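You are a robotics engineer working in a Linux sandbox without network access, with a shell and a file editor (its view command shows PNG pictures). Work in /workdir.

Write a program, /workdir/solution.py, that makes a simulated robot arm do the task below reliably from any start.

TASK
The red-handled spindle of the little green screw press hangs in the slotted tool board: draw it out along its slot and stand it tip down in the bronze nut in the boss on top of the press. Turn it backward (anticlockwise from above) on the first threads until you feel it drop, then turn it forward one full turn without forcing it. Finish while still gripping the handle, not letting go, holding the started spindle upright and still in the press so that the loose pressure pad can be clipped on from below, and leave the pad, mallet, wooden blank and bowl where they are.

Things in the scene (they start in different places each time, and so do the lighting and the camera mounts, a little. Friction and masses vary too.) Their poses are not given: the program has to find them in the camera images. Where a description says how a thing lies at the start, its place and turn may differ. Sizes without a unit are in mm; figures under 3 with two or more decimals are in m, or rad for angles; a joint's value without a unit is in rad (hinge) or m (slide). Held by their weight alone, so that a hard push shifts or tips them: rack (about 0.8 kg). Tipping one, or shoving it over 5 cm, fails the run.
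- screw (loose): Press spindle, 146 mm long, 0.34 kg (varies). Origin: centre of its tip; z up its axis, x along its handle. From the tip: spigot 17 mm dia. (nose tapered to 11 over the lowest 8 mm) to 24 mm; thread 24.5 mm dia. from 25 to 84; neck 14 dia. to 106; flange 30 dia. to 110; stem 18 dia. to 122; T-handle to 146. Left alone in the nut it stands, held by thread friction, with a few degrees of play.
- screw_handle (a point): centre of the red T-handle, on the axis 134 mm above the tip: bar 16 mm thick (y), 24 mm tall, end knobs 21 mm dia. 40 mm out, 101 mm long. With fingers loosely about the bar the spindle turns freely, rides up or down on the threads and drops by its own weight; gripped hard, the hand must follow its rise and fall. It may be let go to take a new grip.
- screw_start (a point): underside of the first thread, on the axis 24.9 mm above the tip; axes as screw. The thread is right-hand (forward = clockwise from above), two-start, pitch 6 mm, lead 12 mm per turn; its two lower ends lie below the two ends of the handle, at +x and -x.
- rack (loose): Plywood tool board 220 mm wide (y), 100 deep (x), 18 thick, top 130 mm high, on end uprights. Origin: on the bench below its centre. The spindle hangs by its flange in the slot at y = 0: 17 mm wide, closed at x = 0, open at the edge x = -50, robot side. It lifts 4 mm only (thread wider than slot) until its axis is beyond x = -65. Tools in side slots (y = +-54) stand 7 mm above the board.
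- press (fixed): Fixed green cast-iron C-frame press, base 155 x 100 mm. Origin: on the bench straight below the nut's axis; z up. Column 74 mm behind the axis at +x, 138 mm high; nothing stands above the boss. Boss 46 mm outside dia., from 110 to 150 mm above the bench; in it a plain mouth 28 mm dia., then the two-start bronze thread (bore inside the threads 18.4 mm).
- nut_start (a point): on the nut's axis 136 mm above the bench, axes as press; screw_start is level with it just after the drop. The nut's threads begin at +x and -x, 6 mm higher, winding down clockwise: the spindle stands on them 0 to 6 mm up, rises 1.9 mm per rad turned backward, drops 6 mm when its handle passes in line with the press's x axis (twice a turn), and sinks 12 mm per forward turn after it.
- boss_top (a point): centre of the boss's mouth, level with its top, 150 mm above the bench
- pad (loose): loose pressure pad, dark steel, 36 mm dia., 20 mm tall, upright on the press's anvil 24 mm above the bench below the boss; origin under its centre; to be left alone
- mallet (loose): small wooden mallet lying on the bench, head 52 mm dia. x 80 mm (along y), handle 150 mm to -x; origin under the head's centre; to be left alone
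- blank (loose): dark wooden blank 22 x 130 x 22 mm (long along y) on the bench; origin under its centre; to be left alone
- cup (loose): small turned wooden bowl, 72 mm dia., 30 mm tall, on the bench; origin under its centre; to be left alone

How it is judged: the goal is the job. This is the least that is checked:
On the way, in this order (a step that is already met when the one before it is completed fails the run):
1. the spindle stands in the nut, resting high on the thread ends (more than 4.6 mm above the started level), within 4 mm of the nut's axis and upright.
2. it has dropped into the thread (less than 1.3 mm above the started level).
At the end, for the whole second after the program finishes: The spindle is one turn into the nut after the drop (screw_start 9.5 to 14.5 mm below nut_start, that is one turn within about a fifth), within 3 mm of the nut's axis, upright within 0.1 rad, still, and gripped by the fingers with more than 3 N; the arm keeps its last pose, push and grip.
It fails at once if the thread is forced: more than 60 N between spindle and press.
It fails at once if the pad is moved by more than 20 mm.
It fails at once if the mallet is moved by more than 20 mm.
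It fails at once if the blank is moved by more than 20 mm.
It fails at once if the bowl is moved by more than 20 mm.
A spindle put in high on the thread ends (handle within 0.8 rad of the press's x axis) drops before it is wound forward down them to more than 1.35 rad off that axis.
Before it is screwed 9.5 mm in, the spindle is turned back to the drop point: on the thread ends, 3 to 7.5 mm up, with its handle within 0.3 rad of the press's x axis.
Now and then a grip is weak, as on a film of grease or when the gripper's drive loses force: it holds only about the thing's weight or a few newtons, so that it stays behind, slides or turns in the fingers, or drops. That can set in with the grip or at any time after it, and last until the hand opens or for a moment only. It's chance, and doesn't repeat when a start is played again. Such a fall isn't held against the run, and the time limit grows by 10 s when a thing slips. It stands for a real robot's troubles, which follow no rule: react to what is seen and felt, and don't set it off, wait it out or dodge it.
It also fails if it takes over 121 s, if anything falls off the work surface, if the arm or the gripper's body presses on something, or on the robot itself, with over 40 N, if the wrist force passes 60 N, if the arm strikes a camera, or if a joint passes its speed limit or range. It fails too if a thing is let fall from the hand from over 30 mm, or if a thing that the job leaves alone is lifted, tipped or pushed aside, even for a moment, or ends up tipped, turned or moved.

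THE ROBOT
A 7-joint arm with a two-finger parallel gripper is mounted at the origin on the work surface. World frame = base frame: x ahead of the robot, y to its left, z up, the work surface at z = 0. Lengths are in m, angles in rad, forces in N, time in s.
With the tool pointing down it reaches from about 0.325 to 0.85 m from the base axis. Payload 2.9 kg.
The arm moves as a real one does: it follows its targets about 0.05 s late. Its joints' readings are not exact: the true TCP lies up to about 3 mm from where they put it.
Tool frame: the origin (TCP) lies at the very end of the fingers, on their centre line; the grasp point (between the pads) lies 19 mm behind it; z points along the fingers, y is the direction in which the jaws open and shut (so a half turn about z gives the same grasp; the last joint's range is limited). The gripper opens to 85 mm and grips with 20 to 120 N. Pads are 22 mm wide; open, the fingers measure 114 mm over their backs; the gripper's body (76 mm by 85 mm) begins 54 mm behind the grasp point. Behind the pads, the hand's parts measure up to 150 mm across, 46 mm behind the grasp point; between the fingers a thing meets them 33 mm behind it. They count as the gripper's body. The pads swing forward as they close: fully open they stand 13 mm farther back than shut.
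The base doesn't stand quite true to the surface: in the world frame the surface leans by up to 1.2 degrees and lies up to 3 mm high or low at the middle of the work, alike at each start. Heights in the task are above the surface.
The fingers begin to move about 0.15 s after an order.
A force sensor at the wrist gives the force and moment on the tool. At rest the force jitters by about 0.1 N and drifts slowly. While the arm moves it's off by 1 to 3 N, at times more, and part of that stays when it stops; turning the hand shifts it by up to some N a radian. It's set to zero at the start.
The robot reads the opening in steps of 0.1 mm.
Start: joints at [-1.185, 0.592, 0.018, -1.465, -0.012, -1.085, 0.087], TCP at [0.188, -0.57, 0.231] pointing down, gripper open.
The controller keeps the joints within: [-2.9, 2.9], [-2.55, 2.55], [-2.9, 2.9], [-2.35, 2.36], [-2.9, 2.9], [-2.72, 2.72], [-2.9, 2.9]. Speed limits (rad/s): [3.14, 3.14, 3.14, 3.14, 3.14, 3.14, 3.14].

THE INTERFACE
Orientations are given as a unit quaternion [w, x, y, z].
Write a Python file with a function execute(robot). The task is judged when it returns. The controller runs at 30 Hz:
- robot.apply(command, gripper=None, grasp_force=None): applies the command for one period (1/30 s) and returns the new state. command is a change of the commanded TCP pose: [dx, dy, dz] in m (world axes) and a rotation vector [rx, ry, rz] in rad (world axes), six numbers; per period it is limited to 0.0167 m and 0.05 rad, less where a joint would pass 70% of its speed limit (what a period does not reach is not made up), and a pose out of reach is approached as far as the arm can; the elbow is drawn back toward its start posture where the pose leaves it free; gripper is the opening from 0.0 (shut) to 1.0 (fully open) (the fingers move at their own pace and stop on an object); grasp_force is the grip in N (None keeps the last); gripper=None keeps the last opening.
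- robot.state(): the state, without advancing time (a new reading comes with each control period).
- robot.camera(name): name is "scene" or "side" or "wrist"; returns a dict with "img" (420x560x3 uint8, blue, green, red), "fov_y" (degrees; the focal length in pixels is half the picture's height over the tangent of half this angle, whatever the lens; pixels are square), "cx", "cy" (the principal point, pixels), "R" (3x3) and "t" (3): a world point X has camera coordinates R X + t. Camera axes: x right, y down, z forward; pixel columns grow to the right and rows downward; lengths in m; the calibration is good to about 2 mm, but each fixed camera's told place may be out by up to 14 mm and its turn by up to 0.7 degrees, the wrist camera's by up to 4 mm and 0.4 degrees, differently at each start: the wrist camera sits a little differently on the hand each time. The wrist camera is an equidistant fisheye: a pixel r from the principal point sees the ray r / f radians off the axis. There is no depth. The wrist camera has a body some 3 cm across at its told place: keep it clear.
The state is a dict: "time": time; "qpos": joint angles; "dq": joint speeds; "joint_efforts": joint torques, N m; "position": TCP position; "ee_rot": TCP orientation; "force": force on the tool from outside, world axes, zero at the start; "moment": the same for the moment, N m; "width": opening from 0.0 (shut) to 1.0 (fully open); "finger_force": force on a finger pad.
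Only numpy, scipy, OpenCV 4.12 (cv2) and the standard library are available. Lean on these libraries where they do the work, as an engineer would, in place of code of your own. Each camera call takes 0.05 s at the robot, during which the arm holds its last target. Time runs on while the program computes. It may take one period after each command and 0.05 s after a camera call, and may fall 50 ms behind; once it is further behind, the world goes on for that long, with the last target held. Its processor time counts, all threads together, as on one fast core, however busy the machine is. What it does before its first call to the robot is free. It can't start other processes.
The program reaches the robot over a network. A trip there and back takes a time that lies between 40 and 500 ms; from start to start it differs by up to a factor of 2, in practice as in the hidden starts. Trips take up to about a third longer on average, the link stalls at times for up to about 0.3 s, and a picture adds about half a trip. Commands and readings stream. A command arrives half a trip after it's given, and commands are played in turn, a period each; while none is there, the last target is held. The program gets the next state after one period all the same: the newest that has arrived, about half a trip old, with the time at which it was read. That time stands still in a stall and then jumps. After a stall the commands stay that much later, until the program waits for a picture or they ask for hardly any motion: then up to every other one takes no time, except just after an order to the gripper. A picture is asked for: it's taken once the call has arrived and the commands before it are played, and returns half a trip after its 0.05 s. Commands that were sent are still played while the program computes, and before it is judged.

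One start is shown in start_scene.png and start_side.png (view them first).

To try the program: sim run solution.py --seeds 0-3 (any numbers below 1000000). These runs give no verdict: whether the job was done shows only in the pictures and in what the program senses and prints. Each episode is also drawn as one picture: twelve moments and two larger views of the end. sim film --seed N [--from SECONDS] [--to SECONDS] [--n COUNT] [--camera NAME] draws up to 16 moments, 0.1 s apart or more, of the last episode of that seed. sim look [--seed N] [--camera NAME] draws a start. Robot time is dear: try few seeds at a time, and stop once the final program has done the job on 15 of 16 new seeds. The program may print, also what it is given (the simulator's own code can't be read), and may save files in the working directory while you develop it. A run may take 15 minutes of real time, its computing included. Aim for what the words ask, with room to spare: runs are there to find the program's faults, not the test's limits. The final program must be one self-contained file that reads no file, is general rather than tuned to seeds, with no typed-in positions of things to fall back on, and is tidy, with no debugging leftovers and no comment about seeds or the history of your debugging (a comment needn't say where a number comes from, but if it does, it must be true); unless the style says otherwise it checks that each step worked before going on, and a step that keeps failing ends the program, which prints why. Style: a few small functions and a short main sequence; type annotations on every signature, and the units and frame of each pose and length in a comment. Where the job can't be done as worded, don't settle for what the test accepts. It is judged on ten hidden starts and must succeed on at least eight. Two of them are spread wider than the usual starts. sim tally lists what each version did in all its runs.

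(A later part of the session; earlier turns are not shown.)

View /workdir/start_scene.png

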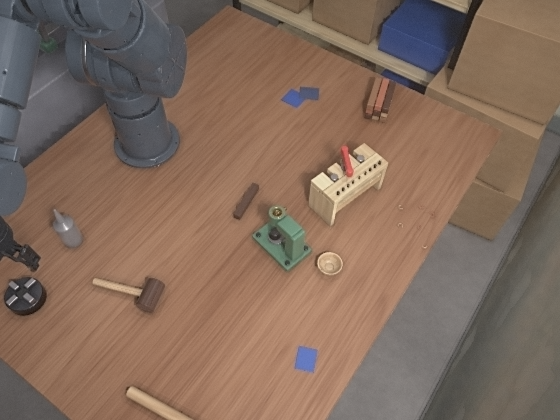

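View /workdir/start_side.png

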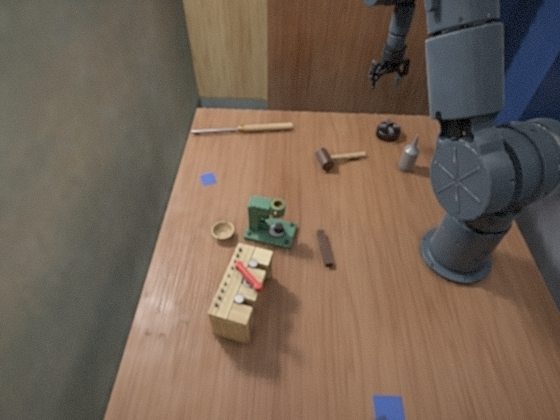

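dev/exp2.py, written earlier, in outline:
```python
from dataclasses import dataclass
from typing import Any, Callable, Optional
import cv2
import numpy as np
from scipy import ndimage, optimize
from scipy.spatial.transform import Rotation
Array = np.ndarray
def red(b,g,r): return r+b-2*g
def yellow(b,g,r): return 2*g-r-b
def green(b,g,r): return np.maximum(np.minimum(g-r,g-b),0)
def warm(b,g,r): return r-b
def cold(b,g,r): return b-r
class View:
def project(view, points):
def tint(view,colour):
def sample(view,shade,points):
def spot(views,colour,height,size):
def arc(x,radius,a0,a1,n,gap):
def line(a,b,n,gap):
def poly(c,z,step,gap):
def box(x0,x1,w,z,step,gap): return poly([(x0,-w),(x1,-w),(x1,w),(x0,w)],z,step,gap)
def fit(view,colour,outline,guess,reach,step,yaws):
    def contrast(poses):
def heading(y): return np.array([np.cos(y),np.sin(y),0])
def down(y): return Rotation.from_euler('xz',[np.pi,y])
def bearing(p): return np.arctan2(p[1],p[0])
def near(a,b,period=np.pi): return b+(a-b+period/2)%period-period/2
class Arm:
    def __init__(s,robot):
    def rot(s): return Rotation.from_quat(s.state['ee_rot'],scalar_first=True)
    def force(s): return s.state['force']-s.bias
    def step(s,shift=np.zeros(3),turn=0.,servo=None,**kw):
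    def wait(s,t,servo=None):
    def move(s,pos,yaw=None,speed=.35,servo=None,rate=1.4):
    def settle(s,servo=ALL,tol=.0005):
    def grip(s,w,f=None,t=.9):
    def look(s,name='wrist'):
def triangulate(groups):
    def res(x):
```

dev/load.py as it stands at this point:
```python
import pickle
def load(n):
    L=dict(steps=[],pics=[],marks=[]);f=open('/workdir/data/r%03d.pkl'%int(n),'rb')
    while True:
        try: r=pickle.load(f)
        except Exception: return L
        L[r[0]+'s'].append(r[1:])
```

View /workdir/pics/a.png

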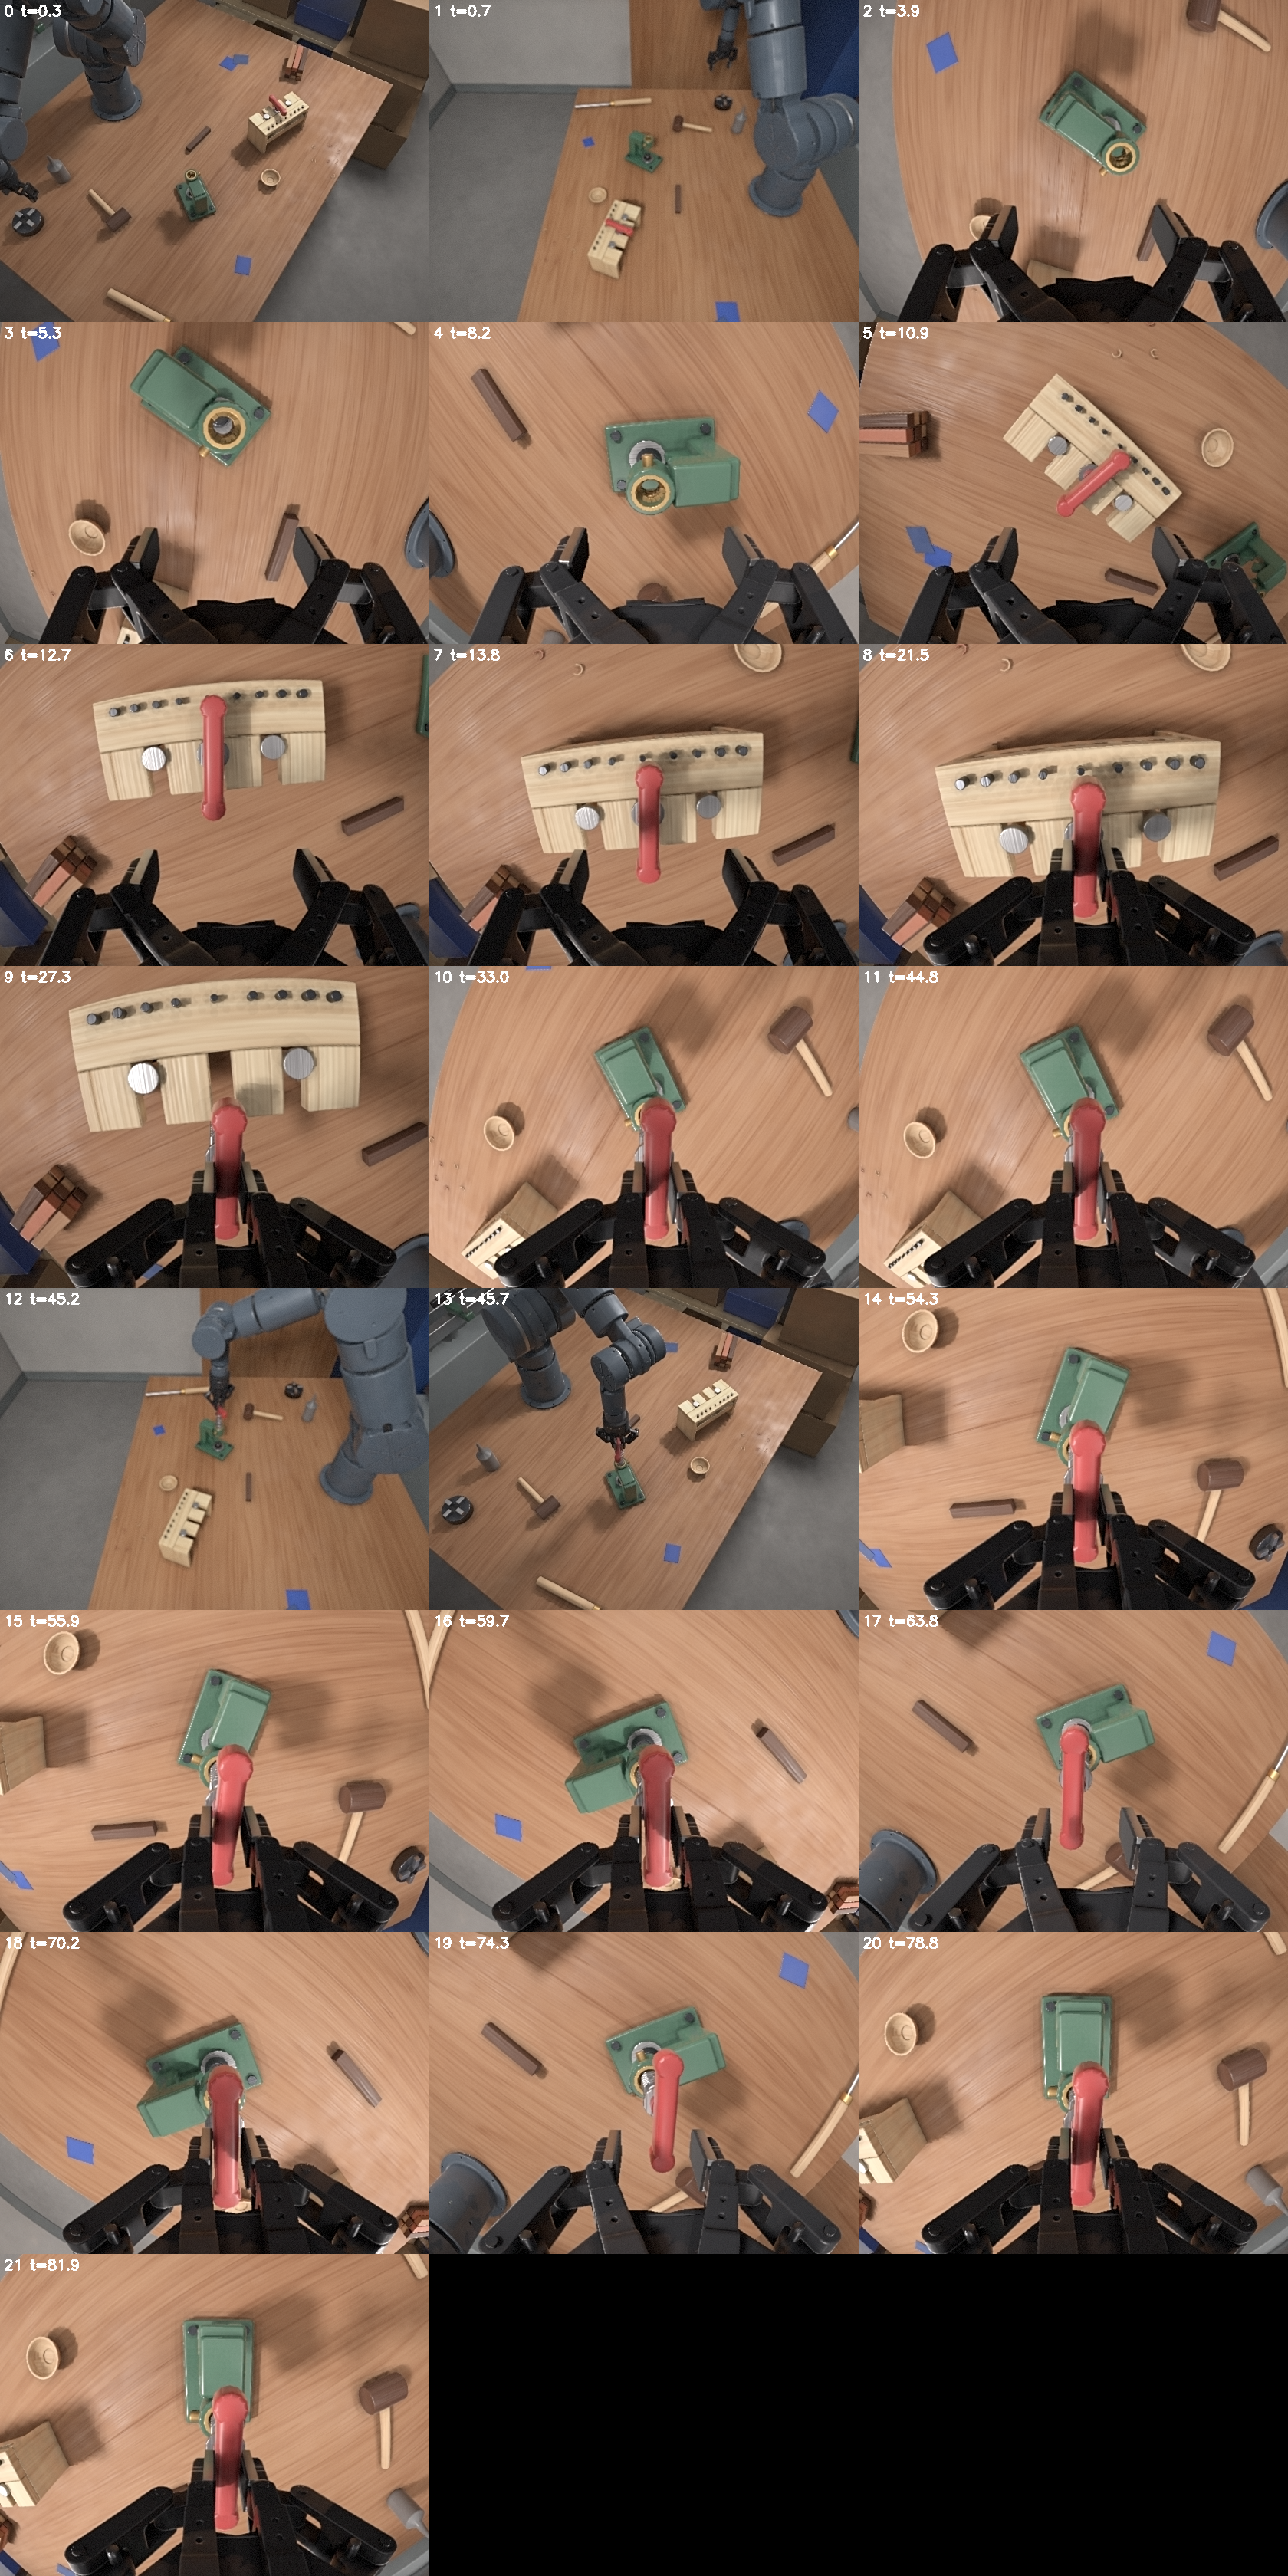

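```bash
cd /workdir; cat > dev/v5.py <<'E'
import sys;sys.path.insert(0,'dev')
from exp2 import *
from load import load
np.set_printoptions(precision=4,suppress=True,linewidth=180)
L=load(0)
def mk(c):
    rot=np.asarray(c['R'])
    return View(c['img'].astype(np.float32),rot,-rot.T@c['t']+rot.T@[0,-.0039,.0004],210/np.tan(np.radians(c['fov_y'])/2),np.array([c['cx'],c['cy']]),True)
V=[mk(p[1]) for p in L['pics']]
def fz(view,colour,outline,g,yaw):
    shade=tint(view,colour)
    def f(p):
        v=sample(view,shade,Rotation.from_euler('z',p[3]).apply(outline.reshape(-1,3)).reshape(-1,2,3)+p[:3])
        return -(v[:,0]-v[:,1]).mean()
    b=np.r_[g,yaw]
    for k in range(2):
      r=optimize.minimize(f,b,method='Nelder-Mead',options=dict(initial_simplex=b+np.vstack([np.zeros(4),np.diag([.002,.002,.004,.04])]),xatol=5e-5,fatol=1,maxfev=500));b=r.x
    return r.x,round(-r.fun,3)
for gap in (.001,.002):
  print('gap',gap)
  for i in (2,3,4): print('ring',i,fz(V[i],warm,arc(0,.018,0,2*np.pi,24,gap),[.536,-.1776,.149],0),fz(V[i],cold,box(-.055,.1,.05,-.138,.012,gap),[.536,-.1776,.149],-.57))
  for i in (5,6,7,8,9): print('board',i,fz(V[i],yellow,box(-.05,.05,.11,0,.008,gap),[.648,.237,.133],-.335))
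  g=gap
  HAN=np.concatenate([arc(.04,.0105,-1.5,1.5,8,g),arc(-.04,.0105,np.pi-1.5,np.pi+1.5,8,g)])
  for i in (5,6,7): print('han',i,fz(V[i],red,HAN,[.633,.2427,.16],-.43))
  for i in (8,9,10,11,14,15,16,17,18,19,20,21):
    s=L['pics'][i][3];R=Rotation.from_quat(s['ee_rot'],scalar_first=True);y=bearing(R.apply([1,0,0]))
    x,sc=fz(V[i],red,HAN,s['position']+[0,0,.004 if i not in(17,19) else -.03],y);print('hand',i,x,R.inv().apply(x[:3]-s['position'])*1e3,round(x[3]-y,3),sc)
im=[cv2.resize(L['pics'][i][1]['img'][y:y+240,190:390],None,fx=3,fy=3,interpolation=cv2.INTER_CUBIC) for i,y in ((7,110),(10,150),(19,120))]
cv2.imwrite('pics/a.png',np.hstack(im))
E
python3 dev/v5.py
```

View /workdir/pics/a.png

```text
gap 0.001
ring 2 (array([ 0.5379, -0.1799,  0.1572, -0.0494]), np.float64(0.052)) (array([ 0.5361, -0.1769,  0.1544, -0.5726]), np.float64(0.043))
ring 3 (array([ 0.5366, -0.1778,  0.1535, -0.0185]), np.float64(0.093)) (array([ 0.5368, -0.1771,  0.1496, -0.5678]), np.float64(0.05))
ring 4 (array([ 0.5366, -0.1768,  0.1514,  0.1361]), np.float64(0.075)) (array([ 0.5375, -0.1775,  0.15  , -0.5737]), np.float64(0.038))
board 5 (array([ 0.6472,  0.2371,  0.1302, -0.3343]), np.float64(0.018))
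board 6 (array([ 0.6466,  0.2373,  0.1273, -0.3345]), np.float64(0.02))
board 7 (array([ 0.647 ,  0.2369,  0.1274, -0.3347]), np.float64(0.017))
board 8 (array([ 0.6472,  0.2372,  0.1274, -0.3374]), np.float64(0.016))
board 9 (array([ 0.6456,  0.2389,  0.1267, -0.3304]), np.float64(0.023))
han 5 (array([ 0.6317,  0.2412,  0.1613, -0.4384]), np.float64(0.089))
han 6 (array([ 0.6324,  0.2431,  0.1604, -0.4347]), np.float64(0.133))
han 7 (array([ 0.6318,  0.243 ,  0.1618, -0.4305]), np.float64(0.116))
hand 8 [ 0.6325  0.2444  0.1627 -0.4347] [-1.0028 -0.504  -7.4195] -0.003 0.13
hand 9 [ 0.5722  0.2681  0.1663 -0.4363] [-0.5681  0.0946 -7.175 ] -0.004 0.125
hand 10 [ 0.5367 -0.1771  0.2908 -1.0239] [-0.2621 -0.7385 -7.9539] 0.002 0.107
hand 11 [ 0.5378 -0.1771  0.2568 -1.0239] [-0.0217 -0.8285 -8.6547] 0.002 0.116
hand 14 [ 0.5376 -0.1772  0.2538 -0.2208] [  0.8123  -1.029  -10.2889] 0.006 0.127
hand 15 [ 0.5395 -0.1762  0.2557 -0.2917] [  2.539  -2.004 -12.774] -0.066 0.118
hand 16 [ 0.5331 -0.1765  0.2396 -2.4758] [-0.8687 -1.0211 -1.4294] 0.045 0.077
hand 17 [ 0.5291 -0.1691  0.2475  0.5956] [ 2.3405 -8.8266 27.0806] -0.025 0.121
hand 18 [ 0.5362 -0.1786  0.2421 -2.4787] [-0.7797 -1.1674 -9.8553] 0.042 0.118
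hand 19 [ 0.5414 -0.1829  0.2446  0.6275] [ 3.507   7.2522 24.1839] 0.007 0.132
hand 20 [ 0.5374 -0.1778  0.2403 -0.609 ] [  2.4198  -1.2721 -10.1906] -0.033 0.129
hand 21 [ 0.5378 -0.1777  0.2406 -0.5816] [  0.5675  -0.5915 -10.7135] -0.005 0.133
gap 0.002
ring 2 (array([ 0.5362, -0.1777,  0.1492, -0.0535]), np.float64(0.083)) (array([ 0.536 , -0.1767,  0.153 , -0.5726]), np.float64(0.08))
ring 3 (array([ 0.5363, -0.1773,  0.1487,  0.004 ]), np.float64(0.144)) (array([ 0.5368, -0.1772,  0.1489, -0.5689]), np.float64(0.091))
ring 4 (array([ 0.5359, -0.1779,  0.1477,  0.0333]), np.float64(0.118)) (array([ 0.5375, -0.1774,  0.1502, -0.5748]), np.float64(0.07))
board 5 (array([ 0.647 ,  0.237 ,  0.1296, -0.334 ]), np.float64(0.03))
board 6 (array([ 0.6466,  0.2374,  0.1268, -0.3356]), np.float64(0.032))
board 7 (array([ 0.6477,  0.2367,  0.1278, -0.335 ]), np.float64(0.028))
board 8 (array([ 0.6475,  0.2374,  0.1272, -0.3383]), np.float64(0.027))
board 9 (array([ 0.6456,  0.2389,  0.1264, -0.3294]), np.float64(0.035))
han 5 (array([ 0.6323,  0.2418,  0.1629, -0.4354]), np.float64(0.152))
han 6 (array([ 0.6325,  0.2429,  0.1614, -0.4331]), np.float64(0.192))
han 7 (array([ 0.6325,  0.2427,  0.1633, -0.4287]), np.float64(0.181))
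hand 8 [ 0.6335  0.2442  0.164  -0.4356] [-0.0473 -0.6909 -8.7518] -0.003 0.19
hand 9 [ 0.5732  0.2676  0.1675 -0.4315] [ 0.5188  0.1571 -8.3998] 0.001 0.184
hand 10 [ 0.5396 -0.1802  0.2951 -1.0084] [  3.9032  -1.5974 -12.1789] 0.018 0.185
hand 11 [ 0.5387 -0.1788  0.2592 -1.0233] [  1.8875  -0.8289 -10.983 ] 0.002 0.202
hand 14 [ 0.5389 -0.1775  0.2555 -0.2211] [  2.1299  -0.9869 -11.9186] 0.005 0.217
hand 15 [ 0.5387 -0.1768  0.255  -0.2891] [  1.9048  -1.2745 -12.1454] -0.063 0.183
hand 16 [ 0.5324 -0.177   0.2507 -2.4765] [  0.0296  -0.8885 -12.4439] 0.044 0.185
hand 17 [ 0.5299 -0.1686  0.2491  0.5963] [ 3.3064 -8.7458 25.5186] -0.024 0.195
hand 18 [ 0.535  -0.1796  0.2439 -2.4794] [  0.8291  -1.3522 -11.6121] 0.041 0.193
hand 19 [ 0.5411 -0.1831  0.2445  0.6208] [ 3.1255  7.2534 24.2481] -0.0 0.215
hand 20 [ 0.5391 -0.1784  0.2427 -0.6155] [  4.1578  -1.6195 -12.5841] -0.039 0.216
hand 21 [ 0.5394 -0.1785  0.2426 -0.5791] [  2.3172  -0.7394 -12.7219] -0.003 0.22
```

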